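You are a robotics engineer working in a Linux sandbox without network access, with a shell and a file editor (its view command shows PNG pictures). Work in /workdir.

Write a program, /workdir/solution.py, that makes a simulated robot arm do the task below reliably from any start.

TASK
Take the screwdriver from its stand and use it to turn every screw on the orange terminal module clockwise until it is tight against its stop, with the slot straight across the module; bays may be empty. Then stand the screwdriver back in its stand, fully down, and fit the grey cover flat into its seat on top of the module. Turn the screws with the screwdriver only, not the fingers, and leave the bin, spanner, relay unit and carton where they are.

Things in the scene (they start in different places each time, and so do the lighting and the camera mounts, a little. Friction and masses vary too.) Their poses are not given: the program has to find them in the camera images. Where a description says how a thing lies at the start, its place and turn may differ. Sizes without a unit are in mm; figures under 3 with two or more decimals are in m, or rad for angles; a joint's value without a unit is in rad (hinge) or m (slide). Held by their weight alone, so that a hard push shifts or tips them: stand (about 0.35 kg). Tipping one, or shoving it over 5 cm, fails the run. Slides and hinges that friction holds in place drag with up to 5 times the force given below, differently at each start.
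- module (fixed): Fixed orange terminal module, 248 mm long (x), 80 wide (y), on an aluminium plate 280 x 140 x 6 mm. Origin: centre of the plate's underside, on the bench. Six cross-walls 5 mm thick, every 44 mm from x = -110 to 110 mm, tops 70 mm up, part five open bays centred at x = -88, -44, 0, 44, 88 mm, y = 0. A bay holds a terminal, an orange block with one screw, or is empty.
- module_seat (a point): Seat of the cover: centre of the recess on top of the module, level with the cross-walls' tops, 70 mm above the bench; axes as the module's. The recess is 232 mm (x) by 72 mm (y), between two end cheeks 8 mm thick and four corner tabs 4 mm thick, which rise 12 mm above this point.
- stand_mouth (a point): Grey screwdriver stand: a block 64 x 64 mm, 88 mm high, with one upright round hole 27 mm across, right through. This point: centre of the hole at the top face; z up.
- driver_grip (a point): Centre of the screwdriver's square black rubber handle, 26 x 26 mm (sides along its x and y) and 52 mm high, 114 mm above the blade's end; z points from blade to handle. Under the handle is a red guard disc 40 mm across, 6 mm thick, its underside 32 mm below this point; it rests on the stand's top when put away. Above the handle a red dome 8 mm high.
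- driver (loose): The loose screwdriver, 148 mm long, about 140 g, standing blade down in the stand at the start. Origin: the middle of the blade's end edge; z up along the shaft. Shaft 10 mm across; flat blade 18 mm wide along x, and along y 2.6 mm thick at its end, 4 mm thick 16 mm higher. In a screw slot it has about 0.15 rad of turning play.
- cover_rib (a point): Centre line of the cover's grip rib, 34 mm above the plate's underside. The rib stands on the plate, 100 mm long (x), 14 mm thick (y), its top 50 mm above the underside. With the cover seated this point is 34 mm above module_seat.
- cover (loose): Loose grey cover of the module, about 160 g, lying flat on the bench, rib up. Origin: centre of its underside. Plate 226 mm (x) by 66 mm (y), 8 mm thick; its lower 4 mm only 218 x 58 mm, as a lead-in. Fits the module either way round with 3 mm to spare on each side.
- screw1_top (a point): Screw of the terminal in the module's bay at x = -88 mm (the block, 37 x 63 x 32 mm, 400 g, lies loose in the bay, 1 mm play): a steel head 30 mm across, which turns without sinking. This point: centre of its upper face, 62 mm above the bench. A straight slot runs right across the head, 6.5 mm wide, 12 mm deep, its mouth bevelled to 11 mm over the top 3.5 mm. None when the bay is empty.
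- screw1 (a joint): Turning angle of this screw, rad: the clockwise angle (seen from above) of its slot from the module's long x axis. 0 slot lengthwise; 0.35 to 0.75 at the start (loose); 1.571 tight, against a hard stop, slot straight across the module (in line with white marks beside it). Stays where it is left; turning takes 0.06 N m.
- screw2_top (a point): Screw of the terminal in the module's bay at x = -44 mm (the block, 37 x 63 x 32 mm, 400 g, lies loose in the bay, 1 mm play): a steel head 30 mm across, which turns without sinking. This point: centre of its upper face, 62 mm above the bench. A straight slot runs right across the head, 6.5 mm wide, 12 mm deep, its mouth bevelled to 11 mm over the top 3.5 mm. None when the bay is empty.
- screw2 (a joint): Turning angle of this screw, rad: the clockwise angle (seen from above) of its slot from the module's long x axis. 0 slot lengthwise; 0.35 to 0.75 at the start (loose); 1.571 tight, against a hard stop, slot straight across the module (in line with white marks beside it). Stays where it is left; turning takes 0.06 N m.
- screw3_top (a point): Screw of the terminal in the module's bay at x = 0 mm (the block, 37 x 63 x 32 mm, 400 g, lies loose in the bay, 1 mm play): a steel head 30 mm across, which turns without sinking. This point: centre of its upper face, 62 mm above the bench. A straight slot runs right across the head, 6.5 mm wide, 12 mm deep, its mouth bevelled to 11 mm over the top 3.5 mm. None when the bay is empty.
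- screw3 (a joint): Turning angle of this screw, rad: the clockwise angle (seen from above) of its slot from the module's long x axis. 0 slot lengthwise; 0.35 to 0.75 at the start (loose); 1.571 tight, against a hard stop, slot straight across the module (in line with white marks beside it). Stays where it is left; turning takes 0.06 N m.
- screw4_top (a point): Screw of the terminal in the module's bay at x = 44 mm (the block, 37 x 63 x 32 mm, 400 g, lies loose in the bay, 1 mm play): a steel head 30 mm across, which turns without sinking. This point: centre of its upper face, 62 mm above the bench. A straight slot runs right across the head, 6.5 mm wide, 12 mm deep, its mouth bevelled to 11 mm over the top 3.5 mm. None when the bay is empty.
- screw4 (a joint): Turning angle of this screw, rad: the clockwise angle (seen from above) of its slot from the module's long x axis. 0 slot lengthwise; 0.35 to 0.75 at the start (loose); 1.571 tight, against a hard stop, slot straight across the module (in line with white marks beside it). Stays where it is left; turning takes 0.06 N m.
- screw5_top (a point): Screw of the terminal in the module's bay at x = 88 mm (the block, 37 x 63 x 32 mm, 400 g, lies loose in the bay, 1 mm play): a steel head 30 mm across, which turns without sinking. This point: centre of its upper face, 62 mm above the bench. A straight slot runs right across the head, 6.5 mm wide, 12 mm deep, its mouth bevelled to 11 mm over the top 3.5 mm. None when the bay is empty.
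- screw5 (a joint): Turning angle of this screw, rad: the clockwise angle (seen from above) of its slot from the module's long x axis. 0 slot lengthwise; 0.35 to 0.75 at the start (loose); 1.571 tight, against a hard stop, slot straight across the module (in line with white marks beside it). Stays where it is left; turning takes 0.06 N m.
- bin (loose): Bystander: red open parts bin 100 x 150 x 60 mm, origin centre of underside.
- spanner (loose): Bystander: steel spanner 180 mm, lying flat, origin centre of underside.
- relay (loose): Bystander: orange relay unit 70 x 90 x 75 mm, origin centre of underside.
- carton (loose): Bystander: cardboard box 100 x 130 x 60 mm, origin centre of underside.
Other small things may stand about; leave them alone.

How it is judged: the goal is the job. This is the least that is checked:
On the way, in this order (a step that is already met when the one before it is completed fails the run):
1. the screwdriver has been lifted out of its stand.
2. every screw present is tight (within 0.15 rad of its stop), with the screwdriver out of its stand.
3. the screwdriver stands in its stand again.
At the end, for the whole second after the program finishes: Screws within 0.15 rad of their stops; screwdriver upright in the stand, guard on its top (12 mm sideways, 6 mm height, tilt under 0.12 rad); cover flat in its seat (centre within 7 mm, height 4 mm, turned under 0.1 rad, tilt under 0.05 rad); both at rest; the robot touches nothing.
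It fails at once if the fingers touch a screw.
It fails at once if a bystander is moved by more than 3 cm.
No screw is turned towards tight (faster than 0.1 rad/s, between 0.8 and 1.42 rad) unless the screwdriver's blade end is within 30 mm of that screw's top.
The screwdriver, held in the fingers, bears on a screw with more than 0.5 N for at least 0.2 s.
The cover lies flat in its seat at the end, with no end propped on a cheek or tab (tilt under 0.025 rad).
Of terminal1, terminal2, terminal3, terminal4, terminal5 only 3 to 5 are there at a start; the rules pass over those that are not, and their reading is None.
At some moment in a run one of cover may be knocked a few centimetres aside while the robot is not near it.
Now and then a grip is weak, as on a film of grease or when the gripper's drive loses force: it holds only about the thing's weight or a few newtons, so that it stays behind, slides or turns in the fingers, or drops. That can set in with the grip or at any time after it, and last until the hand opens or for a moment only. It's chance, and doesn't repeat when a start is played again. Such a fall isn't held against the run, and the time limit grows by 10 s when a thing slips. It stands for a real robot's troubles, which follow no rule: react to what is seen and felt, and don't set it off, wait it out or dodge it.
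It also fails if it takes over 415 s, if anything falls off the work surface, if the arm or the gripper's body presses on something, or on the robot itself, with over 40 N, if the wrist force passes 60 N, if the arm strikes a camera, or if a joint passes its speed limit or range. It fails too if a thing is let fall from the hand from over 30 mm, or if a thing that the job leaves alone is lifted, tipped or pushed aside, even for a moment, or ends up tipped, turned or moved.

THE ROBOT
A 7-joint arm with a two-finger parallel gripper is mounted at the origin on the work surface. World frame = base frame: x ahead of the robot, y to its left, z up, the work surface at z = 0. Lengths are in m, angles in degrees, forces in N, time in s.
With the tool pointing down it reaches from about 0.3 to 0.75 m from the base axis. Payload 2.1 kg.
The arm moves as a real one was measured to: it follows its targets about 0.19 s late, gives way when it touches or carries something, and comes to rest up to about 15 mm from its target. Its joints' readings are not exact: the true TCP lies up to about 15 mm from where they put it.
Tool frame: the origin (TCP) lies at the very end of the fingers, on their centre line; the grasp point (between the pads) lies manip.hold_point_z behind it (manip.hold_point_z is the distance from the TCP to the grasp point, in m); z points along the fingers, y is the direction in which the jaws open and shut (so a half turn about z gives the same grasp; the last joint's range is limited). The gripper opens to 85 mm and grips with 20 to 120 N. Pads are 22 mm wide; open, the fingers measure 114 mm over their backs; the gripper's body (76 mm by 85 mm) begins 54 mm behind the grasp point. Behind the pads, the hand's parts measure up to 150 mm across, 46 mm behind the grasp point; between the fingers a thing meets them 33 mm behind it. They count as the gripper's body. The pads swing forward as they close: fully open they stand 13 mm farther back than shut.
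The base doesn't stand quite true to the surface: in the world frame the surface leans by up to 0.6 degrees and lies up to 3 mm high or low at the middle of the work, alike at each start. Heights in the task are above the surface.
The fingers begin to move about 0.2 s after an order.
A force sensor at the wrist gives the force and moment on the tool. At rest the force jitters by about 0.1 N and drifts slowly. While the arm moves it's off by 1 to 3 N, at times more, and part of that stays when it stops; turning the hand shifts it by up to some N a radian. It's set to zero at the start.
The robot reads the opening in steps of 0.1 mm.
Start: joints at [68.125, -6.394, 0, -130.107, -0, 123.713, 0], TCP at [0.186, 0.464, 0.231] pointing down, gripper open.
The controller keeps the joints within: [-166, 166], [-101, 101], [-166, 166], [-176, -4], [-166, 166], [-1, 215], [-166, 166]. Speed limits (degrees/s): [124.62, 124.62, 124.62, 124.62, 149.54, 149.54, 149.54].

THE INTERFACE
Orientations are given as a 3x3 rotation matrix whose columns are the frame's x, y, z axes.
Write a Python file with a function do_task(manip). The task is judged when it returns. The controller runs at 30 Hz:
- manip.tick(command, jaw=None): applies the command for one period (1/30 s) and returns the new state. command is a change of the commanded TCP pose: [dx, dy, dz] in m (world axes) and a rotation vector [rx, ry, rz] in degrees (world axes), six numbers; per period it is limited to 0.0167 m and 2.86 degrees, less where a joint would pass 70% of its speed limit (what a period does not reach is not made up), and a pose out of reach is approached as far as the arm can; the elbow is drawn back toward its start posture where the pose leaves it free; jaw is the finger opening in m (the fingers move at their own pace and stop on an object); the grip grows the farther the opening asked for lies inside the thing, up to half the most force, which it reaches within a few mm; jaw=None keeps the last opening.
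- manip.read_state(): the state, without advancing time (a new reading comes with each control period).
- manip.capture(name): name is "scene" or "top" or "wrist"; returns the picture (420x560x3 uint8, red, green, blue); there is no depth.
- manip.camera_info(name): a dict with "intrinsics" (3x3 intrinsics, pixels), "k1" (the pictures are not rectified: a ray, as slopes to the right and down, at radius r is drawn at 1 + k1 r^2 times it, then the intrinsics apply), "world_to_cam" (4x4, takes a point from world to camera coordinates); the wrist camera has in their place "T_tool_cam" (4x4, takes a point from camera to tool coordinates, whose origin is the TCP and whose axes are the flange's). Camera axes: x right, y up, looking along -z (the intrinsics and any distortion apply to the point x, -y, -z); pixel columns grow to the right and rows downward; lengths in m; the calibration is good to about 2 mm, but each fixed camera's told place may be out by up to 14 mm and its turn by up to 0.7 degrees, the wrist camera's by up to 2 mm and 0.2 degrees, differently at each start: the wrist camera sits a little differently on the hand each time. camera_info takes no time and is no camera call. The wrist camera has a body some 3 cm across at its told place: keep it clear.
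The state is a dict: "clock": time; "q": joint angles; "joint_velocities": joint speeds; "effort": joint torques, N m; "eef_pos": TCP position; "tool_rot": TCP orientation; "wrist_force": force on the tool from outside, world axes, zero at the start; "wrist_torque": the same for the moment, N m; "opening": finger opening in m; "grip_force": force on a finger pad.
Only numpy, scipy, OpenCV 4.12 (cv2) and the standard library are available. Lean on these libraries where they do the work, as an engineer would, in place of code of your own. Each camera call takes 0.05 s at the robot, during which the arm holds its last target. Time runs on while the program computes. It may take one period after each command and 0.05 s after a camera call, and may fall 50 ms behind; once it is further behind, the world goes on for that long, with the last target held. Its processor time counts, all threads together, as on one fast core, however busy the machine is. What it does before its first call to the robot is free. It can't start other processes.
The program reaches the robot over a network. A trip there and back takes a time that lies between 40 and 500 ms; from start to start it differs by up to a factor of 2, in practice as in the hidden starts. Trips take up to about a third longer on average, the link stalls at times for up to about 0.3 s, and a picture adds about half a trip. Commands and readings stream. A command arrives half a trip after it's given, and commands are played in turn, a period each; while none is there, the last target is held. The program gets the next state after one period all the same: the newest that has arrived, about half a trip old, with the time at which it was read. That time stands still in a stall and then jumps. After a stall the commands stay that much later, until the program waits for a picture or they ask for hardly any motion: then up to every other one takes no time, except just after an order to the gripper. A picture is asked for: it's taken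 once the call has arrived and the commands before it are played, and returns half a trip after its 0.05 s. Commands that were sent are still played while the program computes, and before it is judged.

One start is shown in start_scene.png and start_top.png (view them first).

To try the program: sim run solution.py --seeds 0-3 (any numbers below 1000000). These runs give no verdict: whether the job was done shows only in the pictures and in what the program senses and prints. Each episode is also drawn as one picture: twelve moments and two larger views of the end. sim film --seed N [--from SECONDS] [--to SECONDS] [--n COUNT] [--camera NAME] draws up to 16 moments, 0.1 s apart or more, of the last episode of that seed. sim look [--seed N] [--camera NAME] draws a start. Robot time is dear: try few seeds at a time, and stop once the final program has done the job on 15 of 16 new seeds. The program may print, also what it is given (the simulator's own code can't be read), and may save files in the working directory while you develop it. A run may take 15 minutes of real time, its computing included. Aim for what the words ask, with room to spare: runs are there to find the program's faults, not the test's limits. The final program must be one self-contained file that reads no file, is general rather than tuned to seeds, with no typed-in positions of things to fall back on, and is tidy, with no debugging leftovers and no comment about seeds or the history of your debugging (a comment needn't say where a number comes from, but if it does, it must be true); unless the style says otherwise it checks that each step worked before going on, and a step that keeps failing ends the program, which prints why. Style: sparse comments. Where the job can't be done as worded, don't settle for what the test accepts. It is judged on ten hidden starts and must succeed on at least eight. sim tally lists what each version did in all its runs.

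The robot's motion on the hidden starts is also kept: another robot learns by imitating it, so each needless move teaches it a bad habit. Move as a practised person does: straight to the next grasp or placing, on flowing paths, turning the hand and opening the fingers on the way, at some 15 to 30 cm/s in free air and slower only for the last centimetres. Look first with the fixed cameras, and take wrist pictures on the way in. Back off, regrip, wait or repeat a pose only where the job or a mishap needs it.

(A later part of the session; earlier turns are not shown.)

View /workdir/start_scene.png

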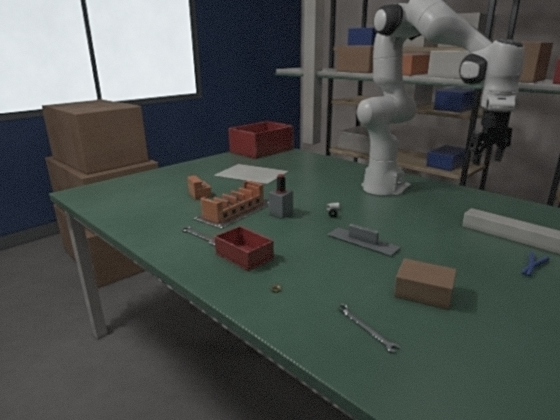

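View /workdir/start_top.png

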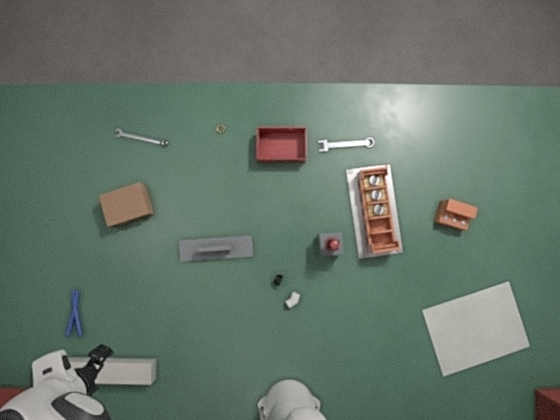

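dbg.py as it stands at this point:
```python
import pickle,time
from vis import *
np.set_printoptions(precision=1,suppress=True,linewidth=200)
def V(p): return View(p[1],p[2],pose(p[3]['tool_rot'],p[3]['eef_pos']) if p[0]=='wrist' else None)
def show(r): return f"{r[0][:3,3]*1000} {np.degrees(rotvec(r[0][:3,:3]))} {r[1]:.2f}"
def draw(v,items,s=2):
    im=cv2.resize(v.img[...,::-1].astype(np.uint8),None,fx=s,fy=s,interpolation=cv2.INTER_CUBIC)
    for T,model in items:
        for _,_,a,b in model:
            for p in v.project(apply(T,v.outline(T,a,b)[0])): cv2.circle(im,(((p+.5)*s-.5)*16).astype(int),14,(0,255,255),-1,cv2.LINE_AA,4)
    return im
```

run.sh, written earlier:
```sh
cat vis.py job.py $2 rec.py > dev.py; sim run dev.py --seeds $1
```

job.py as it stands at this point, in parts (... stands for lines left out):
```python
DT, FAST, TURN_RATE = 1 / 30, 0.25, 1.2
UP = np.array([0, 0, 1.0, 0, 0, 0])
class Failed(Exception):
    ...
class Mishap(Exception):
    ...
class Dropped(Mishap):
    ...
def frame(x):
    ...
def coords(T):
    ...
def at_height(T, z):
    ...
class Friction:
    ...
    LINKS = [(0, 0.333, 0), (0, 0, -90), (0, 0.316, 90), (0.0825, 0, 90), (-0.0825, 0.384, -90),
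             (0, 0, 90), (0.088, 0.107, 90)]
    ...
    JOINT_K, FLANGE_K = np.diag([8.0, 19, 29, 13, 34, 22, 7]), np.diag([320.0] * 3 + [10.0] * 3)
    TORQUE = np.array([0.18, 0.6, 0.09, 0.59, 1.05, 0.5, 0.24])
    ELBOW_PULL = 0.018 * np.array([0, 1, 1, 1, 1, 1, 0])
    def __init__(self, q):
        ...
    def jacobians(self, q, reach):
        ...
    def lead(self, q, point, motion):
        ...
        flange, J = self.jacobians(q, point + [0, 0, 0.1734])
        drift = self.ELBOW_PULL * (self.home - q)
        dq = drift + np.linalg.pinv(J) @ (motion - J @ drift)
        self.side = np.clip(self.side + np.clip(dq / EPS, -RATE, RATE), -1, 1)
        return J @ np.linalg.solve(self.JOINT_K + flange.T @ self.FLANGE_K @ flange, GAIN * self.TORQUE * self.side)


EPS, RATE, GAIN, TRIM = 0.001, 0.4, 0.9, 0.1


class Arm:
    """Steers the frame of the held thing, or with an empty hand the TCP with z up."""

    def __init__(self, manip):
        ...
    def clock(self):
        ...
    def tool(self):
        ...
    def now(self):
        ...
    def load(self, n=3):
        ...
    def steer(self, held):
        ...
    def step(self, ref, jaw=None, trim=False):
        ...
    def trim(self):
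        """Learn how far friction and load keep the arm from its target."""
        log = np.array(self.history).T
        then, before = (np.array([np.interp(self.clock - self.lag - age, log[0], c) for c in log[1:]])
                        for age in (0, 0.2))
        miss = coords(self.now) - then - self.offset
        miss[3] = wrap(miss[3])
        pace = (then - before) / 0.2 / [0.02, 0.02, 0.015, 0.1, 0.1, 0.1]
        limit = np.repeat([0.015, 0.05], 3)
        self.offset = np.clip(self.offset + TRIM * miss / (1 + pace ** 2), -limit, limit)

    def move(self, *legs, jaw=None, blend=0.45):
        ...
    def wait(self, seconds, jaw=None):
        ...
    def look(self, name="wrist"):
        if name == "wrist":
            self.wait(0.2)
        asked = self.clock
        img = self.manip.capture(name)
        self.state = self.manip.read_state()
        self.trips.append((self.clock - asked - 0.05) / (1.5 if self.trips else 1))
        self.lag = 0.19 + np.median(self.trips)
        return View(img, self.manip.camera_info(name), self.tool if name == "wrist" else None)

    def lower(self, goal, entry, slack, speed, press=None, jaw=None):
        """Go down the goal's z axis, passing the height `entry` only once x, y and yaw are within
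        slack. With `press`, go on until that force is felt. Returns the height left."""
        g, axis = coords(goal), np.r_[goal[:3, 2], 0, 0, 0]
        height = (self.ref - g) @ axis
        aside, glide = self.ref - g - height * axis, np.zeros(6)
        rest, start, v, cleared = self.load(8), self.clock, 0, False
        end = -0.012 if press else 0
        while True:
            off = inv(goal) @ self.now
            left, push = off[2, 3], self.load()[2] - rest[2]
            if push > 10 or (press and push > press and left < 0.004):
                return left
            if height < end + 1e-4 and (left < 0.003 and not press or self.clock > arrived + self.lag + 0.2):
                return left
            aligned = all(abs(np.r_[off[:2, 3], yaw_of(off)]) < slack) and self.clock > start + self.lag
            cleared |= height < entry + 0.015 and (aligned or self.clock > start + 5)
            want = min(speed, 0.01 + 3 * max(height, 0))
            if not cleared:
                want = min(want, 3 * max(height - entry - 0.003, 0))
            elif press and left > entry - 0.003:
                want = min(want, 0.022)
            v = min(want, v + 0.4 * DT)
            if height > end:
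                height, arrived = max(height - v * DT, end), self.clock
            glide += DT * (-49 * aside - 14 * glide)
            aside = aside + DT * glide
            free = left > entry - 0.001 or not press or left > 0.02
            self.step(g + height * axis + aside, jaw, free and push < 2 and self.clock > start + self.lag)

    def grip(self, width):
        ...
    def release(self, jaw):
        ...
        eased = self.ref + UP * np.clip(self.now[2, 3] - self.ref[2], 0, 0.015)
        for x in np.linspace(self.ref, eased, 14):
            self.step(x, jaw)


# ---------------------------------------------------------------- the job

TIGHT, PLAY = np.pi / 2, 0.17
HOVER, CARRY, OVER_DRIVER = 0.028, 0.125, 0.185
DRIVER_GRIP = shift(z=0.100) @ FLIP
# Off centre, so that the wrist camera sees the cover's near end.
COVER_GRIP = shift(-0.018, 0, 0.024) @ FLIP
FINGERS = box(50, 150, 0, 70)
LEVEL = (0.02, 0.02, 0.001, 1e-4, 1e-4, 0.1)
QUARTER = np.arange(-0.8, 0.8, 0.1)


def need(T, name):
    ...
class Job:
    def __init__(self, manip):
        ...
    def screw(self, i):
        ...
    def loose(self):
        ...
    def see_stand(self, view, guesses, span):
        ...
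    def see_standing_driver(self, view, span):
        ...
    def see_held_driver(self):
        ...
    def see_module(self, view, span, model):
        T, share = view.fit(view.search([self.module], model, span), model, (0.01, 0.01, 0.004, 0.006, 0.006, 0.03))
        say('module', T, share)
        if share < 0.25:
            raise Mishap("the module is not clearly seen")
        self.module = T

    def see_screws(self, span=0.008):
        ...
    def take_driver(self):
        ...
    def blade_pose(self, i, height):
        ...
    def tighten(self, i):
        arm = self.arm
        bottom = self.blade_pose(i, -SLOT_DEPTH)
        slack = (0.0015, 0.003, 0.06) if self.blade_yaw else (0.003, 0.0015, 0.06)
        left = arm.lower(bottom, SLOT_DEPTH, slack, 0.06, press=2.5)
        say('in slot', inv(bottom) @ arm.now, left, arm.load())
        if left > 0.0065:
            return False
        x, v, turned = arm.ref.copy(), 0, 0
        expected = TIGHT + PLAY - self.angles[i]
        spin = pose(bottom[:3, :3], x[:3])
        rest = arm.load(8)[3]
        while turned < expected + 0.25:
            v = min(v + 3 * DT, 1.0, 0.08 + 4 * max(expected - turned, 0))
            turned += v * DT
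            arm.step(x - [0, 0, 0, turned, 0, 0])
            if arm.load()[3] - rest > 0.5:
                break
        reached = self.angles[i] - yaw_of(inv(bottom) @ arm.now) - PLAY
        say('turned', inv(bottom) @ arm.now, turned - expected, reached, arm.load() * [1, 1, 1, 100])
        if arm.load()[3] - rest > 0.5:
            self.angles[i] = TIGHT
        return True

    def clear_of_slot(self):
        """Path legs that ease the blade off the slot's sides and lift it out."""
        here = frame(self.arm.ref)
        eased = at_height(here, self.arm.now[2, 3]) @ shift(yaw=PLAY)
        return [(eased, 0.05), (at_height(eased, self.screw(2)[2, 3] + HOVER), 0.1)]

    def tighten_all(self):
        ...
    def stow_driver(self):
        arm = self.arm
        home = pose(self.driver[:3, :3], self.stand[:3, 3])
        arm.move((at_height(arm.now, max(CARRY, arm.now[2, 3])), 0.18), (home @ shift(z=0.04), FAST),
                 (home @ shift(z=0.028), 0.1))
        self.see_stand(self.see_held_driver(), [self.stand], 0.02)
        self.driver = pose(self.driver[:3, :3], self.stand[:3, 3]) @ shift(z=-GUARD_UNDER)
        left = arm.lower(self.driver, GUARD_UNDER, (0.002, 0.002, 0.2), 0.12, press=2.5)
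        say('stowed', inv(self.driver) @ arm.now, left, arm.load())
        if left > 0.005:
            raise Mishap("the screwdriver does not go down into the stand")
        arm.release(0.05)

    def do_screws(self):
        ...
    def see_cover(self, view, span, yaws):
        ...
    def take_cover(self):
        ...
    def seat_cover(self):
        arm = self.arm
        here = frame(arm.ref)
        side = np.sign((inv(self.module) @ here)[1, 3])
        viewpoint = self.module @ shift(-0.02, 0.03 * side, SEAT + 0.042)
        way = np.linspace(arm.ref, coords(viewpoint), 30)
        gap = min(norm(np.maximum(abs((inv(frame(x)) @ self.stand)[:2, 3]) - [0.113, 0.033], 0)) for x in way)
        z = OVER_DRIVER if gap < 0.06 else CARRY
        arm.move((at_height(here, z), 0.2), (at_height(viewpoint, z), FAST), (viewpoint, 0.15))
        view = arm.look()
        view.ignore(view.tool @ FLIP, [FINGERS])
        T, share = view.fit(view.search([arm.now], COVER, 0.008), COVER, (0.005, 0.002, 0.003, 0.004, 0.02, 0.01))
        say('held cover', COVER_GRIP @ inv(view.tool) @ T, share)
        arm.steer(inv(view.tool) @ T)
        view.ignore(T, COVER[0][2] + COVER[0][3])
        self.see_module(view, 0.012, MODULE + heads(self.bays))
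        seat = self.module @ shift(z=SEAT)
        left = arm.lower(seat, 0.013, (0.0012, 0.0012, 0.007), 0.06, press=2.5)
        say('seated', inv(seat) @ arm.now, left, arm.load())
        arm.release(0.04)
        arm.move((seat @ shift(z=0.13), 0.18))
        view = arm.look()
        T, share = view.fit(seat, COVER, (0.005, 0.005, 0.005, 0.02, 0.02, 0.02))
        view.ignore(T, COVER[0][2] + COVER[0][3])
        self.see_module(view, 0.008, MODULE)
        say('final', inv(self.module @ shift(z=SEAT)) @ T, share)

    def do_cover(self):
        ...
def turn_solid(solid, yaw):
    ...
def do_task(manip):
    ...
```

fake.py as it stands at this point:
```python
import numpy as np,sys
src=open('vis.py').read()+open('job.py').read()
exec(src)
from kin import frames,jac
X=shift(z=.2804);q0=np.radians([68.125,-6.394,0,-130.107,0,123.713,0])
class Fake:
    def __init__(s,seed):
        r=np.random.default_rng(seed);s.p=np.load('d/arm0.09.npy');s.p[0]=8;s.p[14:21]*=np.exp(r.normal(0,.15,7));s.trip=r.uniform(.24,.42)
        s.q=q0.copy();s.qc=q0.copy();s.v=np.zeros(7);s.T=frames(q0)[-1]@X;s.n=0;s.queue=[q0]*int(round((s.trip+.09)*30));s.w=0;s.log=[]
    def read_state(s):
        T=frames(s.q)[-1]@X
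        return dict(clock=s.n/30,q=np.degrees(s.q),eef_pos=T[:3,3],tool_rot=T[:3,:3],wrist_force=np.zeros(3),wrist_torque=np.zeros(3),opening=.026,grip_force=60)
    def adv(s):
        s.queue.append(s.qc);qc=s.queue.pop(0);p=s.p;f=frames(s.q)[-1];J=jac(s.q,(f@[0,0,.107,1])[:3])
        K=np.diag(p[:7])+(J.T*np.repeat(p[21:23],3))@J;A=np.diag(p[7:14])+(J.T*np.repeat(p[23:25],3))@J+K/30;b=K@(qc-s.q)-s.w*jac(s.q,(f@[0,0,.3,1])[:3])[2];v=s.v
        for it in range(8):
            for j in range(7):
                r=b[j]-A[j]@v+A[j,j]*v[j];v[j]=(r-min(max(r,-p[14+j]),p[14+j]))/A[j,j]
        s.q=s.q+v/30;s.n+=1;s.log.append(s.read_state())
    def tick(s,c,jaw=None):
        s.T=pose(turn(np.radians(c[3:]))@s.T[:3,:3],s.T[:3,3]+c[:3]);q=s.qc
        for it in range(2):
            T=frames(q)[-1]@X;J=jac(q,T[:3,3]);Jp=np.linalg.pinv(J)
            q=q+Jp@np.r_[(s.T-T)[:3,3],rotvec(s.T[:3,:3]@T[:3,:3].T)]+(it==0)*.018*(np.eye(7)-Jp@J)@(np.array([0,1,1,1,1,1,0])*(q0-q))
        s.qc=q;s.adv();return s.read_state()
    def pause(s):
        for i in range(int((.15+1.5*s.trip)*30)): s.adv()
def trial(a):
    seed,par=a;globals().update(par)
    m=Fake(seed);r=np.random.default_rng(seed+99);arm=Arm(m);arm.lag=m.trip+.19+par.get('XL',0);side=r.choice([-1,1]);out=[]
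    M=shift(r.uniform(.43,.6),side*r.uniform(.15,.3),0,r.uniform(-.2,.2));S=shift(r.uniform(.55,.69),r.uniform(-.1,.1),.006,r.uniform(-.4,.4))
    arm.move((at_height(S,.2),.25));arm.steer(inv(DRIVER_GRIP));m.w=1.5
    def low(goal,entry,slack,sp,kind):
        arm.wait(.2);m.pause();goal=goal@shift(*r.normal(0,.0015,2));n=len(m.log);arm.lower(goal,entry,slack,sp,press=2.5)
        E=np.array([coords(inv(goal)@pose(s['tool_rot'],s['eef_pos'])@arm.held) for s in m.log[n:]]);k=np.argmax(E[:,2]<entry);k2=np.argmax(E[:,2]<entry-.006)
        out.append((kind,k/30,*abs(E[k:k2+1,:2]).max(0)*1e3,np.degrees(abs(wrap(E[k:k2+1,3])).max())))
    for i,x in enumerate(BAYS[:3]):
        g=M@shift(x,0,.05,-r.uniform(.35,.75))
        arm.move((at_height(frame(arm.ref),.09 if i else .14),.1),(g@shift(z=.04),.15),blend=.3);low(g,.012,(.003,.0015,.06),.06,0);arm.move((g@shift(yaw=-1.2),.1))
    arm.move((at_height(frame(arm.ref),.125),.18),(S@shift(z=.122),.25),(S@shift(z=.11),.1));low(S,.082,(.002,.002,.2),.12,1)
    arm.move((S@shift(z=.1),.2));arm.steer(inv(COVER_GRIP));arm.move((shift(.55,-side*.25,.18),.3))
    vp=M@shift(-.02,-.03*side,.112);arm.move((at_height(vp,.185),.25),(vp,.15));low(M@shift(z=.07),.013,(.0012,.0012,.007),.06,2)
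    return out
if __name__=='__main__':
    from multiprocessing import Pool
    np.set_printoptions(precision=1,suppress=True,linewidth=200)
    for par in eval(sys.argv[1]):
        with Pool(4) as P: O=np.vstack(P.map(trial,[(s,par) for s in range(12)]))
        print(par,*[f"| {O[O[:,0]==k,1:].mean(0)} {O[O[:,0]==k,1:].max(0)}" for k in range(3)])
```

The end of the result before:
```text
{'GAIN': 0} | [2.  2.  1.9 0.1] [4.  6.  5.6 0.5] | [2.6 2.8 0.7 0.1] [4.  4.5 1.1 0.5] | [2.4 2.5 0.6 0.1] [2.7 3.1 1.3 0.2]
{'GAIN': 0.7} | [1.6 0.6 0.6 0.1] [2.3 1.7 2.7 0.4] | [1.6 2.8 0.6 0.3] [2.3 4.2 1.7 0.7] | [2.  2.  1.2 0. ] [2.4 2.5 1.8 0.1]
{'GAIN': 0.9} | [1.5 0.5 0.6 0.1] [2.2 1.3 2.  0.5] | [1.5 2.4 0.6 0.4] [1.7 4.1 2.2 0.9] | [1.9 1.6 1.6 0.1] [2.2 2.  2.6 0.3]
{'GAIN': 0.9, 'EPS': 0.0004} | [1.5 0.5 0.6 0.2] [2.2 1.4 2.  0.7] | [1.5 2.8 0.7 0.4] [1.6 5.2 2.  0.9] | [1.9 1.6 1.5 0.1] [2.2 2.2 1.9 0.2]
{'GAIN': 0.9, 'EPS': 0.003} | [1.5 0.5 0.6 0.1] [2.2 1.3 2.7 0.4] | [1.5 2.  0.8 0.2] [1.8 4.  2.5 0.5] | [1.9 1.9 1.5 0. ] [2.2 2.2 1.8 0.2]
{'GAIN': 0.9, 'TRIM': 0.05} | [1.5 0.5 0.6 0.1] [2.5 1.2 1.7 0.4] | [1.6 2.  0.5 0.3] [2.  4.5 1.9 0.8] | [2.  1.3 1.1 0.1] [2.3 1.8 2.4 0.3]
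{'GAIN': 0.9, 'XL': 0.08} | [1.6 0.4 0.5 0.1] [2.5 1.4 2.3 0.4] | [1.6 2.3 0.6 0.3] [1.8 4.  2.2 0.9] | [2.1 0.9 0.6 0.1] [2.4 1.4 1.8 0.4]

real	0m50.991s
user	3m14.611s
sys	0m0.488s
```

```bash
cd /workdir; python3 - <<'E'
s=open('job.py').read()
s=s.replace("for age in (0, 0.2))","for age in (0, 0.3))").replace("(then - before) / 0.2 / [0.02, 0.02, 0.015, 0.1, 0.1, 0.1]","(then - before) / 0.3 / PACE").replace("EPS, RATE, GAIN, TRIM = 0.001, 0.4, 0.9, 0.1","EPS, RATE, GAIN, TRIM, PACE = 0.001, 0.4, 0.9, 0.07, np.array([0.008, 0.008, 0.008, 0.05, 0.05, 0.05])")
open('job.py','w').write(s)
s=open('fake.py').read()
s=s.replace("        out.append((kind","        if par.get('PR')==kind and seed<2: print((E[::4]*[1e3,1e3,1e3,57,57,57]).T.round(1))\n        out.append((kind").replace("par.get('XL',0)","par.get('XL',.08)")
open('fake.py','w').write(s)
E
export OMP_NUM_THREADS=1 OPENBLAS_NUM_THREADS=1; time python3 fake.py "[dict(PR=1),dict(TRIM=.1),dict(TRIM=.04),dict(GAIN=1),dict(XL=0),dict(XL=.15),dict(RATE=.25),dict(RATE=1)]"
```

```text
[[ -5.   -5.   -5.   -5.   -4.8  -3.2  -1.5  -0.3   0.6   1.    1.3   1.9   2.6   3.3   3.6   3.7   3.5   3.1   2.8   2.5   2.2   1.8   1.3   0.8   0.4   0.1  -0.1  -0.2  -0.2  -0.2  -0.2  -0.2
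   -0.3  -0.3  -0.3  -0.3  -0.3  -0.3]
 [  0.1   0.1   0.1   0.1   0.2  -0.1  -0.2  -0.1  -0.    0.    0.1   0.2   0.3   0.4   0.4   0.4   0.3   0.3   0.2   0.2   0.2   0.2  -0.   -0.2  -0.2  -0.2  -0.1  -0.1  -0.1  -0.   -0.   -0.
   -0.   -0.   -0.   -0.    0.    0. ]
 [108.9 108.9 108.9 108.9 108.  104.2  99.4  95.3  92.2  90.2  88.4  86.1  83.5  80.9  78.   75.   72.   69.   65.2  57.3  44.9  32.   21.7  14.2   8.9   5.4   2.9   1.2  -0.4  -1.8  -3.1  -4.5
   -5.8  -7.1  -8.5  -9.6 -10.1 -10.3]
 [ -1.4  -1.4  -1.4  -1.4  -1.3  -0.6   0.    0.4   0.7   0.7   0.7   0.8   0.8   0.8   0.8   0.8   0.8   0.7   0.7   0.6   0.4   0.4   0.3   0.2   0.2   0.1   0.1   0.1   0.1   0.1   0.1   0.1
    0.1   0.1   0.1   0.1   0.1   0.1]
 [ -0.    0.    0.    0.    0.    0.    0.1   0.1   0.1   0.1   0.1   0.1   0.1   0.1   0.1   0.1   0.1   0.1   0.    0.1   0.1   0.1   0.   -0.   -0.   -0.   -0.   -0.   -0.   -0.   -0.   -0.
   -0.   -0.    0.    0.    0.    0. ]
 [  0.1   0.1   0.1   0.1   0.1   0.1   0.    0.    0.    0.    0.    0.    0.    0.    0.    0.   -0.   -0.   -0.   -0.1  -0.2  -0.2  -0.2  -0.1  -0.    0.    0.1   0.1   0.1   0.1   0.1   0.1
    0.1   0.1   0.1   0.1   0.1   0.1]]
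[[ -4.1  -4.1  -4.1  -4.1  -3.1  -1.4   0.    1.    1.6   2.    2.6   2.9   2.9   2.8   2.6   2.2   1.8   1.6   1.5   1.4   1.    0.6   0.2  -0.1  -0.3  -0.4  -0.4  -0.3  -0.3  -0.2  -0.2  -0.2
   -0.2  -0.2  -0.2  -0.2  -0.3]
 [  3.3   3.2   3.2   3.2   3.    2.2   1.5   1.1   0.8   0.5   0.2   0.   -0.2  -0.3  -0.4  -0.4  -0.4  -0.3  -0.3  -0.3  -0.2  -0.    0.1   0.2   0.3   0.3   0.4   0.7   1.    1.1   1.1   1.1
    1.1   1.1   1.1   1.1   1.1]
 [108.8 108.7 108.6 108.5 106.4 101.8  97.4  93.8  91.5  89.5  87.1  84.3  81.4  78.4  75.4  72.5  69.5  65.   55.7  42.6  30.   20.2  13.2   8.3   5.    2.8   1.1  -0.4  -1.8  -3.2  -4.5  -5.9
   -7.2  -8.5  -9.6 -10.  -10.2]
 [ -0.2  -0.2  -0.1  -0.1  -0.   -0.    0.    0.    0.    0.   -0.   -0.   -0.   -0.   -0.   -0.   -0.   -0.   -0.   -0.   -0.   -0.    0.    0.    0.    0.    0.    0.    0.    0.1   0.1   0.1
    0.1   0.1   0.1   0.1   0.1]
 [  0.4   0.4   0.4   0.4   0.4   0.3   0.2   0.2   0.2   0.2   0.2   0.2   0.1   0.1   0.1   0.1   0.    0.    0.   -0.   -0.    0.    0.    0.    0.1   0.1   0.1   0.1   0.1   0.1   0.1   0.1
    0.1   0.1   0.1   0.1   0.1]
 [  0.1   0.1   0.1   0.1   0.1   0.   -0.   -0.   -0.   -0.1  -0.1  -0.1  -0.1  -0.1  -0.1  -0.1  -0.   -0.1  -0.1  -0.2  -0.2  -0.1  -0.1  -0.    0.    0.1   0.1   0.1   0.1   0.1   0.1   0.1
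    0.1   0.1   0.1   0.1   0.1]]
{'PR': 1} | [1.6 0.4 0.5 0.1] [2.6 1.4 1.7 0.5] | [1.6 2.  0.5 0.3] [2.1 3.7 2.3 0.8] | [2.2 0.7 0.4 0.1] [2.5 1.2 0.7 0.2]
{'TRIM': 0.1} | [1.6 0.4 0.5 0.1] [2.5 1.4 2.3 0.4] | [1.6 2.3 0.6 0.3] [1.8 4.  2.3 0.9] | [2.1 0.8 0.4 0.1] [2.5 1.2 0.9 0.2]
{'TRIM': 0.04} | [1.6 0.5 0.6 0.1] [2.6 1.5 2.3 0.4] | [1.7 1.8 0.5 0.3] [2.6 4.1 1.6 0.6] | [2.2 0.7 0.4 0.1] [2.7 1.1 1.1 0.2]
{'GAIN': 1} | [1.5 0.6 0.7 0.1] [2.3 1.8 2.7 0.4] | [1.6 1.7 0.6 0.3] [1.9 3.3 2.1 0.8] | [2.1 0.6 0.6 0.1] [2.4 1.  1.2 0.3]
{'XL': 0} | [1.5 0.5 0.6 0.1] [2.4 1.3 1.4 0.4] | [1.6 2.2 0.5 0.4] [1.8 4.1 2.3 0.9] | [2.  1.1 0.9 0.1] [2.4 1.5 2.1 0.3]
{'XL': 0.15} | [1.7 0.4 0.5 0.1] [2.7 1.4 2.3 0.5] | [1.7 2.  0.5 0.3] [2.5 4.5 2.3 0.8] | [2.6 0.5 0.5 0.1] [3.  1.  1.3 0.4]
{'RATE': 0.25} | [1.6 0.5 0.6 0.1] [2.6 1.3 2.  0.5] | [1.6 1.9 0.5 0.3] [2.  3.4 2.1 0.8] | [2.1 0.8 0.4 0.1] [2.5 1.2 1.3 0.3]
{'RATE': 1} | [1.6 0.4 0.5 0.1] [2.5 1.4 2.3 0.5] | [1.6 2.2 0.5 0.3] [1.9 4.  2.4 0.8] | [2.2 0.7 0.4 0.1] [2.6 1.2 0.8 0.2]

real	0m56.539s
user	3m33.661s
sys	0m0.439s
```

```bash
cd /workdir; python3 - <<'E'
s=open('job.py').read()
s=s.replace("free and push < 2 and self.clock > start + self.lag)","free and push < 2 and self.clock > start + self.lag + HOLD)")
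s=s.replace("EPS, RATE, GAIN, TRIM, PACE = 0.001, 0.4, 0.9, 0.07,","HOLD, AHEAD = 0.3, 2\nEPS, RATE, GAIN, TRIM, PACE = 0.001, 0.3, 0.95, 0.08,")
s=s.replace('''            aligned = all(abs(np.r_[off[:2, 3], yaw_of(off)]) < slack) and self.clock > start + self.lag
''','''            errors = errors[-5:] + [np.r_[off[:2, 3], yaw_of(off)]]
            coming = errors[-1] + AHEAD * (errors[-1] - errors[0])
            aligned = np.all(np.abs([errors[-1], coming]) < slack) and self.clock > start + self.lag + HOLD
''').replace("        end = -0.012 if press else 0\n","        end, errors = -0.012 if press else 0, []\n").replace("self.lag = 0.19 + np.median","self.lag = 0.27 + np.median")
open('job.py','w').write(s)
E
sed -i 's/(.002,.002,.2)/(.0025,.004,.2)/' fake.py
export OMP_NUM_THREADS=1 OPENBLAS_NUM_THREADS=1; time python3 fake.py "[dict(HOLD=0,AHEAD=0),dict(HOLD=.3,AHEAD=0),dict(HOLD=.3,AHEAD=1.5),dict(HOLD=.5,AHEAD=1),dict(HOLD=.15,AHEAD=1.5)]"
```

```text
{'HOLD': 0, 'AHEAD': 0} | [1.6 0.5 0.6 0.1] [2.4 1.5 2.6 0.4] | [1.6 2.1 0.5 0.3] [1.8 3.9 2.  0.9] | [2.1 0.7 0.5 0.1] [2.4 1.  1.6 0.4]
{'HOLD': 0.3, 'AHEAD': 0} | [1.6 0.4 0.5 0.1] [2.5 1.5 2.5 0.4] | [1.6 1.5 0.4 0.4] [1.8 3.8 2.2 0.9] | [2.2 0.6 0.4 0.1] [2.4 0.9 1.1 0.3]
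{'HOLD': 0.3, 'AHEAD': 1.5} | [1.6 0.4 0.6 0.1] [2.5 1.5 2.7 0.4] | [1.7 1.2 0.4 0.3] [2.9 2.6 2.2 0.9] | [2.2 0.6 0.4 0.1] [2.4 0.9 1.1 0.3]
{'HOLD': 0.5, 'AHEAD': 1} | [1.6 0.4 0.6 0.1] [2.5 1.3 3.1 0.3] | [1.5 1.1 0.5 0.4] [2.  3.  2.1 0.9] | [2.3 0.5 0.4 0.1] [2.7 0.9 1.1 0.3]
{'HOLD': 0.15, 'AHEAD': 1.5} | [1.6 0.5 0.6 0.1] [2.6 1.6 2.5 0.4] | [1.7 1.6 0.4 0.3] [3.  3.2 2.1 0.9] | [2.1 0.7 0.5 0.1] [2.4 1.  1.6 0.4]

real	0m33.989s
user	2m9.138s
sys	0m0.320s
```

```bash
cd /workdir; cat > v.py <<'E'
from dbg import *
o=[]
for tag,m in ((4764,shift(.5527,.1915,.006,-.195)),(1509,shift(.448,-.2535,.004,.178))):
    pics=pickle.load(open(f'd/r_{tag}.pk','rb'))[1]
    for p in pics[-2:]:
        v=V(p);o.append(cv2.resize(p[1][:,150:450,::-1],None,fx=2.2,fy=2.2,interpolation=cv2.INTER_CUBIC))
cv2.imwrite('d/m.png',np.vstack([np.hstack(o[:2]),np.hstack(o[2:])]))
E
python3 v.py
```

View /workdir/d/m.png

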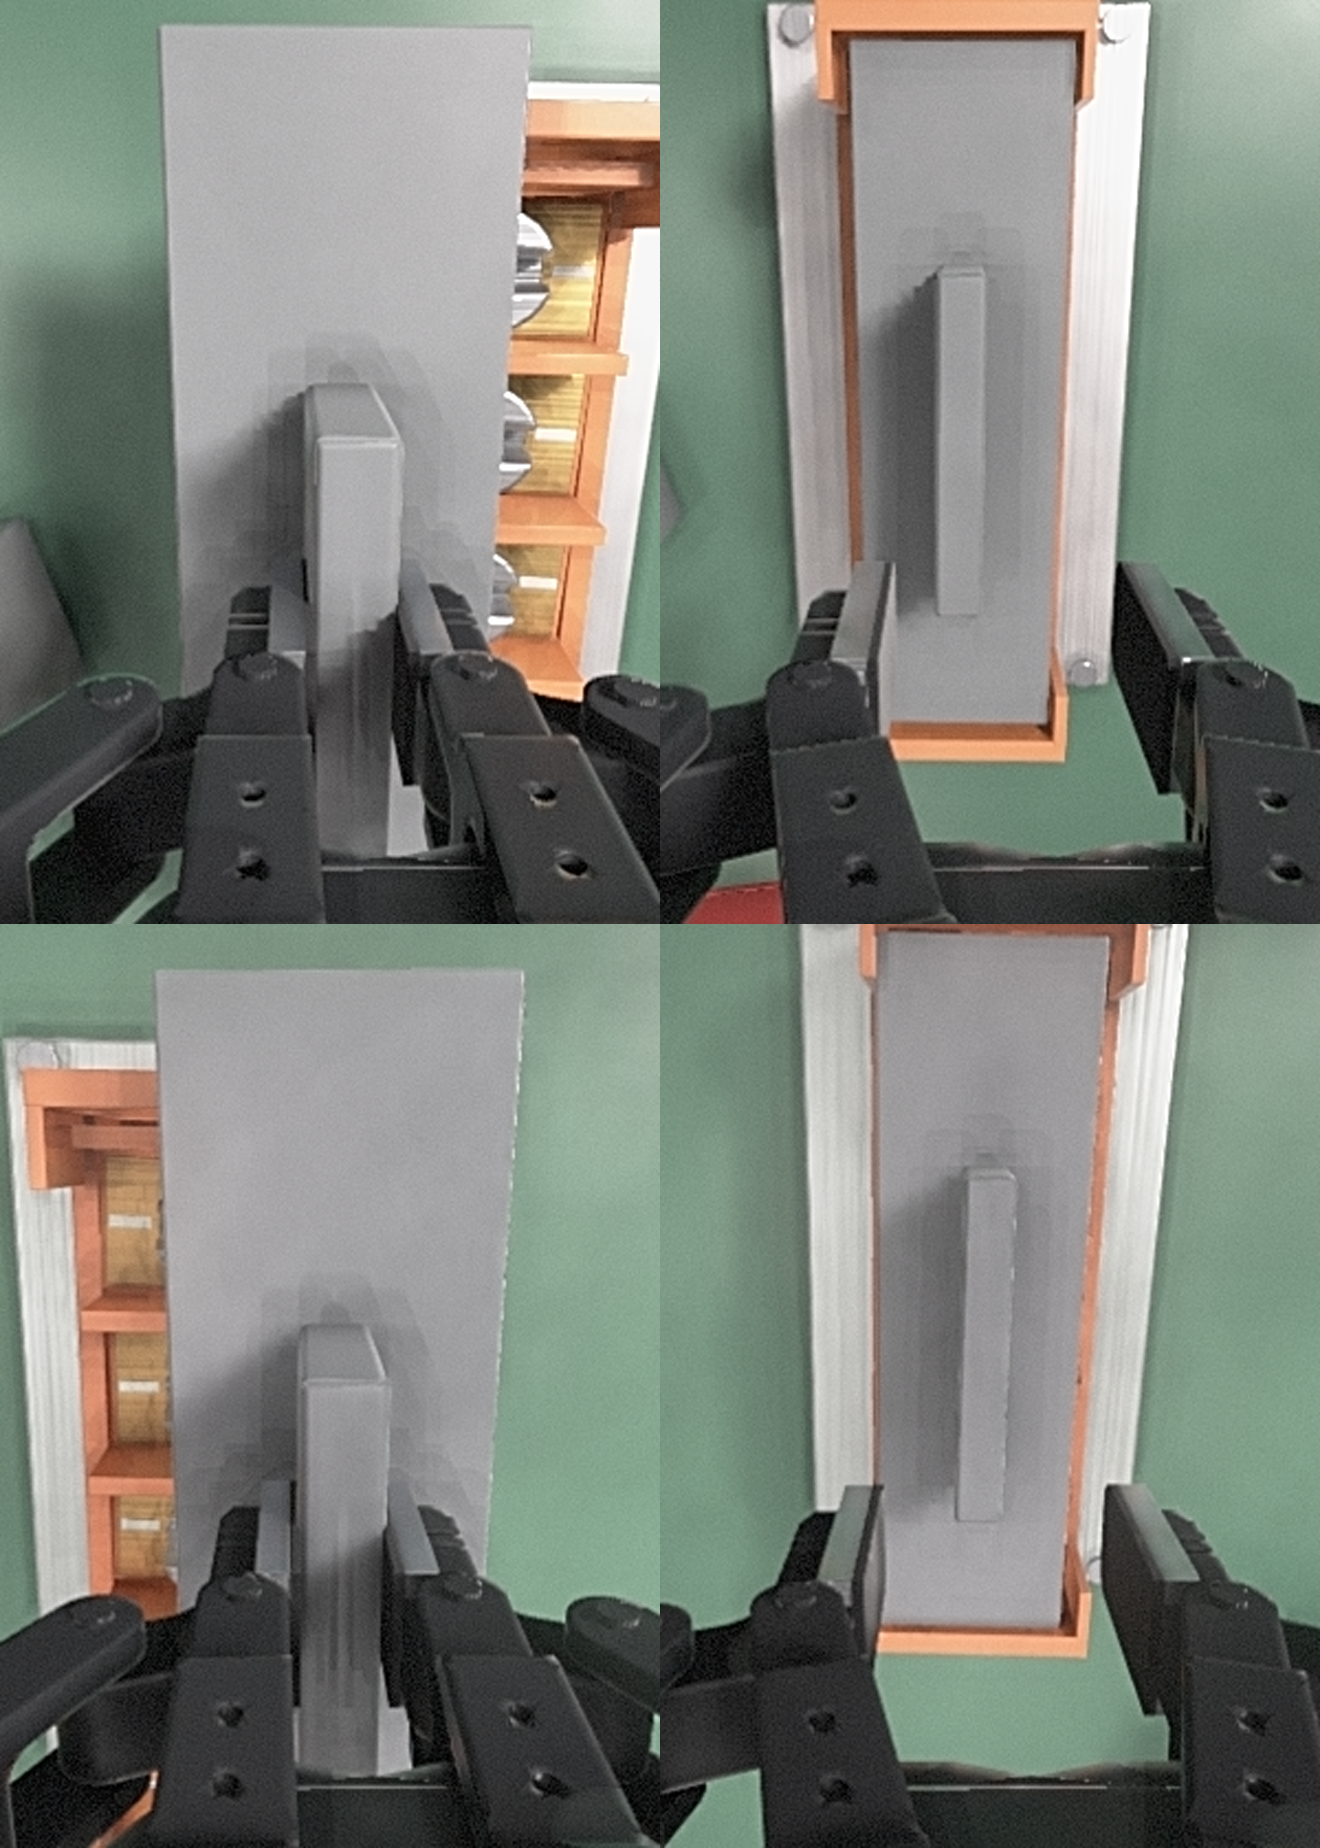

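```bash
cd /workdir; python3 - <<'E'
s=open('job.py').read()
s=s.replace("HOLD, AHEAD = 0.3, 2","HOLD, AHEAD = 0.35, 1.2")
a=s.index("        x, v, turned = arm.ref.copy()");b=s.index("    def clear_of_slot")
s=s[:a]+'''        x, v, turned, drag = arm.ref.copy(), 0, 0, 0
        expected = TIGHT + PLAY - self.angles[i]
        while turned < expected + 0.5:
            v = min(v + 3 * DT, 1.1, 0.22 + 4 * max(expected - turned, 0))
            turned += v * DT
            load = arm.load() - rest
            strain = load[:3] - [0, 0, 4]
            x[:3] += 0.001 * DT * (strain - np.clip(strain, -1.5, 1.5))
            arm.step(x - [0, 0, 0, turned, 0, 0])
            to_go = expected + yaw_of(inv(bottom) @ arm.now)
            if to_go > 0.15:
                drag = max(drag, load[3])
            elif load[3] > drag + 0.12:
                self.angles[i] = TIGHT
                break
        say('turned', inv(bottom) @ arm.now, turned - expected, to_go, drag, load * [1, 1, 1, 100])
        return True

'''+s[b:]
s=s.replace("        left = arm.lower(bottom,","        rest = arm.load(8)\n        left = arm.lower(bottom,")
s=s.replace("TIGHT, PLAY = np.pi / 2, 0.17","TIGHT = np.pi / 2\nPLAY = 0.35  # blade in the slot plus handle in the pads")
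s=s.replace("(0.002, 0.002, 0.2)","(0.004, 0.0025, 0.2) if self.blade_yaw else (0.0025, 0.004, 0.2)")
s=s.replace('COVER_GRIP = shift(-0.018, 0, 0.024)','COVER_GRIP = shift(-0.017, 0, 0.022)')
s=s.replace('''        arm.release(0.04)
        arm.move((seat @ shift(z=0.13), 0.18))''','''        arm.release(0.04)
        arm.move((seat @ shift(-0.005, 0, 0.14), 0.18), jaw=0.06)''')
s=s.replace('''        T, share = view.fit(seat, COVER, (0.005, 0.005, 0.005, 0.02, 0.02, 0.02))
        view.ignore(T, COVER[0][2] + COVER[0][3])
        self.see_module(view, 0.008, MODULE)
''','''        view.ignore(seat, COVER[0][2] + COVER[0][3])
        self.see_module(view, 0.008, MODULE)
        view.covered[:] = 0
        T, share = view.fit(self.module @ shift(z=SEAT), COVER, (0.005, 0.005, 1e-4, 1e-4, 1e-4, 0.02))
''').replace("(0.01, 0.01, 0.004, 0.006, 0.006, 0.03)","(0.01, 0.01, 0.002, 0.006, 0.006, 0.03)")
open('job.py','w').write(s)
E
sh run.sh 2-5
```

```text
seed 2: ran (84.88 s, 1.95 s of it while the program computed)
  peaks (forces smoothed over 0.04 s; joint_speed as a share of its limit): {'wrist_N': 7.1, 'joint_speed': 0.56}
  printed:
      0.6 survey [0, 1, 2, 3, 4] {0: 0.56, 1: 0.46, 2: 0.54, 3: 0.56, 4: 0.66} 0.62 [531.2 252.5] [640. -90.] [ 625.2 -313.4]
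      4.8 stand [640.4 -98.6  95.6][-0.  -0.  -1.8] 1
      4.8 driver [641.2 -98.2  12.8][-0.2 -0.  20.3] 0.6765
      6.5 stand [638.2 -99.7  95.1][-0.2 -0.1 -1.2] 0.9878
      6.5 driver [639.1 -99.4  12.4][-0.5 -0.1 21.7] 0.6562
      8.5 at driver [-0.3  0.2  1.8][-0.   0.1  0. ] 0.001772
     13.1 held [  -0.4    1.8 -100.3][ 0.   0.2 -0. ] 0.5167
     13.1 module [540.4 242.1   5.7][ 0.4 -0.3 -9.6] 0.622
     13.2 angles [56. 46. 54. 56. 66.]
     17.0 in slot [ 0.8 -0.1 -0.5][ 0.1 -0.1 -0. ] -0.0004908 [-1.1 -0.9  1.8  0. ]
     19.7 turned [-2.9 -2.5 -7.1][ -0.2  -0.1 -82.3] 0.2541 -0.07643 0.3332 [-1.1 -0.8  2.2 46.1]
     22.8 held [  3.7   1.8 -93.4][ 0.  -2.4  0.3] 0.4521
     22.9 module [540.  243.2   6. ][ 0.  -1.6 -8.1] 0.8618
     22.9 angles [160.  52.  54.  56.  66.]
     25.7 in slot [ 0.3  0.  -0.1][ 0. -0. -0.] -0.0001152 [-1.2 -0.7  1.5  0. ]
     28.6 turned [-1.4 -4.3  0.2][ -0.4  -0.1 -88. ] 0.2827 -0.1353 0.3133 [-2.2 -0.9  6.2 45.9]
     31.6 held [  3.9   1.6 -92.9][-0.  -2.6  0.7] 0.4497
     31.7 module [539.3 241.4   4.9][-0.2 -1.6 -8.9] 0.8475
     31.7 angles [160. 160.  54.  56.  66.]
     34.1 in slot [-0.2 -0.1  0.4][-0.  -0.1  0. ] 0.0003515 [-0.7 -0.4  1.5  0. ]
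     36.8 turned [-0.4 -4.2  0.7][ -0.4  -0.  -84.4] 0.2426 -0.09275 0.215 [-1.8 -0.6  6.  34.4]
     39.7 held [  3.8   1.7 -93.2][-0.  -2.6  1.1] 0.5053
     39.9 module [539.7 239.1   3.8][-0.5 -1.5 -9. ] 0.7987
     39.9 angles [160. 160. 160.  56.  66.]
     42.2 in slot [-0.3 -0.1  0.1][-0.  0.  0.] 0.0001103 [-0.8 -0.6  1.2 -0. ]
     44.7 turned [-0.9 -3.2  0.6][ -0.4   0.1 -79.9] 0.2028 -0.03328 0.1522 [-1.7 -1.   5.7 30.2]
     47.6 held [  5.6   1.5 -92.6][-0.1 -3.6  1.3] 0.5053
     47.7 module [539.9 237.6   2.3][-0.7 -1.6 -9.2] 0.783
     47.8 angles [160. 160. 160. 160.  68.]
     50.1 in slot [-1.1  0.2  0.7][-0.   0.  -0.1] 0.0006526 [-1.2 -0.5  0.8  0. ]
     52.4 turned [-0.9 -4.2  1.3][ -0.6   0.3 -73.2] 0.1753 -0.0369 0.2384 [-1.9 -1.   5.7 36.7]
     54.2 held [  5.4   1.1 -92.2][-0.3 -3.6  1.5] 0.6043
     54.3 module [537.3 235.4   2.3][-0.8 -1.5 -9.6] 0.5466
     54.3 angles [160.  160.  160.  160.  157.1]
     57.9 held [  5.5   1.3 -91. ][-0.2 -3.9  1.9] 0.5211
     57.9 stand [ 639.  -101.7   95. ][-0.2 -0.1 -1.8] 1
     62.9 stowed [ 0.7  0.6 -0.6][ 0.1 -0.1 -0. ] -0.000627 [-0.6 -0.1  1.  -0. ]
     66.6 cover [ 662.1 -355.1   10.6][ -0.4  -1.6 -33.5] 0.6949
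     68.3 cover [ 662.4 -355.4    8.3][ -0.3  -1.1 -32.9] 0.89
     70.8 at cover [2.7 0.5 4.2][-0.  -0.2  0.1] 0.004225
     76.6 held cover [-5.1  1.  -6.5][-0.  -0.3 -0.1] 0.8415
     76.7 module [536.6 245.2   3.6][-0.5 -1.6 -9.5] 0.7664
     80.9 seated [0.8 0.5 2.2][ 0.  -0.1 -0.1] 0.002215 [-1.1 -0.4  1.4  0. ]
     83.3 module [538.8 242.    6.4][-0.3 -1.5 -9.6] 0.9231
     83.3 final [2.3 2.5 0. ][-0.  -0.  -0.1] 0.5895
    log 9811
seed 3: ran (11.36 s, 0.28 s of it while the program computed)
  peaks (forces smoothed over 0.04 s; joint_speed as a share of its limit): {'wrist_N': 3.36, 'joint_speed': 0.18}
  printed:
      0.6 survey [0, 1, 2, 3, 4] {0: 0.4, 1: 0.64, 2: 0.5, 3: 0.68, 4: 0.64} 0.6117 [ 551. -221.] [550.  85.] [587.7 274.6]
      4.1 stand [562.3  91.6  94.9][-0.  -0.  -1.3] 1
      4.1 driver [563.   91.9  12.9][-0.2 -0.  -8.8] 0.6538
      5.7 stand [562.8  89.6  96. ][-0.2 -0.  -1.9] 1
      5.7 driver [564.   89.4  12.7][-0.2 -0.1 -9.4] 0.6746
      7.6 at driver [-0.3 -0.1  2.9][0.  0.1 0. ] 0.002923
    Stopped: it left the fingers
    log 3400
seed 4: ran (66.16 s, 1.23 s of it while the program computed)
  peaks (forces smoothed over 0.04 s; joint_speed as a share of its limit): {'wrist_N': 6.66, 'joint_speed': 0.53}
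  printed:
      0.5 survey [0, 1, 2, 3] {0: 0.42, 1: 0.68, 2: 0.54, 3: 0.58} 0.5783 [498.2 310.5] [690. 115.] [ 502.8 -138.4]
      4.4 stand [711.4 106.7  93.5][-0.  -0.  -1.9] 0.9178
      4.4 driver [712.3 106.8  11.2][-0.2 -0.1 17.9] 0.7451
      5.9 stand [711.2 104.9  93.8][-0.2 -0.1 -1.2] 1
      6.0 driver [712.  105.1  11.6][-0.4 -0.2 19.8] 0.6434
      7.8 at driver [-0.6 -0.2  2.5][-0.1  0.1 -0.2] 0.002509
     11.9 held [ -1.1   0.4 -97.7][-0.3 -0.9  0.1] 0.4372
     12.0 module [519.2 301.6   4.9][ 0.3 -0.3 -9.9] 0.5833
     12.1 angles [42. 68. 54. 58.]
     14.6 in slot [ 0.2 -0.2  2. ][0.  0.  0.1] 0.002041 [-0.3  0.4  2.6  0. ]
     16.8 turned [-1.9 -4.1  2.2][ -0.6   0.5 -85.1] 0.1087 0.0148 0.1365 [ 0.6 -3.8  5.8 26.6]
     19.4 held [ -0.9   0.2 -99.7][-0.5 -0.6  0.1] 0.5084
     19.5 module [518.2 303.1   4.3][ 0.3 -1.1 -9.1] 0.8024
     19.5 angles [160.  74.  54.  58.]
     21.7 in slot [ 1.  -0.1  1.4][ 0. -0.  0.] 0.001371 [ 0.4  1.   1.4 -0. ]
     23.9 turned [-0.3 -1.6  1.5][ -0.3   0.4 -69.6] 0.1581 -0.03435 0.2776 [ 0.  -2.9  5.5 42.2]
     26.6 held [ -1.2   0.1 -99.6][-0.5 -0.5  0.1] 0.4254
     26.7 module [517.6 301.9   3.4][ 0.2 -1.2 -9.1] 0.7711
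     26.7 angles [162. 160.  54.  58.]
     28.8 in slot [-1.5  0.5  1.5][ 0.  -0.   0.1] 0.001544 [-0.4  0.3  2.3  0. ]
     31.1 turned [-0.  -0.5  1.7][ -0.    0.1 -80. ] 0.1473 -0.01493 0.1825 [-0.8 -1.3  4.8 32. ]
     33.8 held [ -1.2  -0.3 -99.8][-0.7 -0.5  0.1] 0.4637
     33.9 module [518.5 299.9   3.4][ 0.  -1.4 -9.2] 0.6994
     33.9 angles [160. 162. 160.  58.]
     36.0 in slot [-1.3 -0.3  0.5][-0.1  0.   0.2] 0.0004515 [-0.1  0.1  2.3 -0. ]
     38.5 turned [-0.3 -1.9  0.7][ -0.2   0.1 -79.2] 0.2066 -0.04115 0.3135 [-1.3 -1.1  5.2 43.8]
     40.5 held [  -0.9    0.  -100.1][-0.6 -0.5  0. ] 0.4525
     40.5 module [518.7 297.7   3.8][ 0.2 -1.7 -9.7] 0.4624
     40.6 angles [160.  162.  160.  157.1]
     44.0 held [ -1.6  -0.1 -99.8][-0.7 -0.4  0. ] 0.6354
     44.0 stand [711.6 102.7  91.4][-0.2 -0.1 -1.7] 1
     47.9 stowed [ 0.6 -0.1  1.3][-0.  -0.1 -0.1] 0.001256 [-0.6  0.3  1.6 -0. ]
     51.6 cover [ 519.4 -155.1    5.6][  0.5  -1.3 -29.3] 0.8594
     53.9 at cover [2.5 0.4 3.3][-0.2 -0.  -0. ] 0.003259
     58.2 held cover [-4.6  0.9 -5.9][-0.  -0.5  0.2] 0.8659
     58.2 module [516.6 300.8   4.8][  0.1  -1.6 -10.1] 0.9186
     62.3 seated [ 0.2  0.8 -0.6][-0.  -0.1 -0.3] -0.0005831 [-1.1  0.2  1.2 -0. ]
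     64.6 module [518.5 300.7   4.8][ 0.1 -1.3 -9.7] 0.9363
     64.6 final [ 1.7 -0.8 -0. ][-0.  -0.  -0.8] 0.8457
    log 8409
seed 5: ran (62.87 s, 1.16 s of it while the program computed)
  peaks (forces smoothed over 0.04 s; joint_speed as a share of its limit): {'wrist_N': 7.47, 'joint_speed': 0.44}
  printed:
      0.6 survey [0, 1, 4] {0: 0.48, 1: 0.68, 4: 0.58} 0.6367 [ 559.5 -203.7] [580.  40.] [615.  217.9]
      4.3 stand [592.6  34.   92.7][-0.  -0.  -1.3] 1
      4.3 driver [593.6  34.4  10.3][-0.1 -0.1 -4.6] 0.6731
      5.9 stand [591.6  32.5  92. ][-0.1 -0.1 -1.6] 0.9663
      6.0 driver [592.6  32.5   9.6][-0.3 -0.2 -4.8] 0.6512
      7.9 at driver [-0.3 -0.7  2.7][-0.2  0.1  0.1] 0.002713
     11.9 held [  0.1   2.  -98.5][-0.1 -0.6  0. ] 0.4185
     12.0 module [ 570.1 -217.3    3.6][-1.  -0.  -5.1] 0.5848
     12.0 angles [48. 68. 58.]
     15.4 in slot [ 0.7  0.3 -0.8][-0.  -0.1 -0.1] -0.0007655 [-0.3 -0.2  2.   0. ]
     17.9 turned [ 3.1 -4.8 -0.8][  0.1  -0.4 -84.1] 0.1867 -0.02751 0.3155 [-2.  -2.2  5.7 45.4]
     20.7 held [ -0.2   1.7 -98.6][-0.2 -0.5  0. ] 0.4946
     20.8 module [ 570.3 -217.5    3.2][-1.3 -0.7 -4.4] 0.8648
     20.8 angles [160.  68.  58.]
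     23.1 in slot [-0.1 -0.3  0.3][-0.1 -0.   0. ] 0.0002967 [ 0.3 -0.3  1.1 -0. ]
     25.3 turned [ 2.7 -2.1  0.3][  0.1  -0.2 -71.5] 0.1533 -0.00695 0.1348 [-1.  -1.   5.  28.1]
     28.1 held [ -0.2   1.8 -98.6][-0.2 -0.5  0.1] 0.4891
     28.1 module [ 571.7 -220.1    1.8][-1.7 -0.8 -4.8] 0.8816
     28.1 angles [160. 160.  58.]
     31.4 in slot [ 0.6 -0.8  0.3][-0.1 -0.1  0.1] 0.0002861 [ 0.1 -0.2  1.  -0. ]
     33.5 turned [ 2.8 -5.6  0.5][ -0.3  -0.6 -76.6] 0.1406 0.003698 0.09509 [-2.2 -1.8  6.4 22.8]
     35.5 held [ -0.    1.1 -97.9][-0.3 -0.7  0.1] 0.5083
     35.5 module [ 570.8 -220.7    2.1][-1.8 -0.6 -5.2] 0.5235
     35.5 angles [162. 160. 164.]
     38.6 held [ -0.2   1.5 -96.9][-0.3 -0.8  0.1] 0.4348
     38.6 stand [592.7  29.   92.1][-0.1 -0.1 -1.6] 1
     42.6 stowed [0.9 0.1 1.2][ 0.  -0.1  0. ] 0.001187 [-0.5 -0.5  1.6 -0. ]
     46.1 cover [693.4 194.8   8.8][-1.7  0.2 61.4] 0.8042
     47.9 cover [690.7 194.5   5.4][-1.6  0.1 61.5] 0.805
     50.4 at cover [ 0.4 -0.7  3.7][-0.1 -0.1 -0.1] 0.003664
     55.6 held cover [-3.1  1.8 -6.9][ 0.   0.6 -0.2] 0.9753
     55.6 module [ 568.4 -214.9    2.5][-1.4 -0.8 -5.2] 0.9213
     59.0 seated [ 1.8 -0.2  2.1][ 0.1 -0.3  0. ] 0.002091 [-1.  -0.1  1.6  0. ]
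     61.3 module [ 567.1 -219.5    4.4][-1.5 -0.4 -5.3] 0.9048
     61.4 final [ 3.5 -0.8 -0.1][-0.   0.   0.1] 0.6579
    log 1184
seed 2 drawn, picture: /workdir/pics/film_25_2.png
seed 3 drawn, picture: /workdir/pics/film_25_3.png
seed 4 drawn, picture: /workdir/pics/film_25_4.png
seed 5 drawn, picture: /workdir/pics/film_25_5.png
4 run
```

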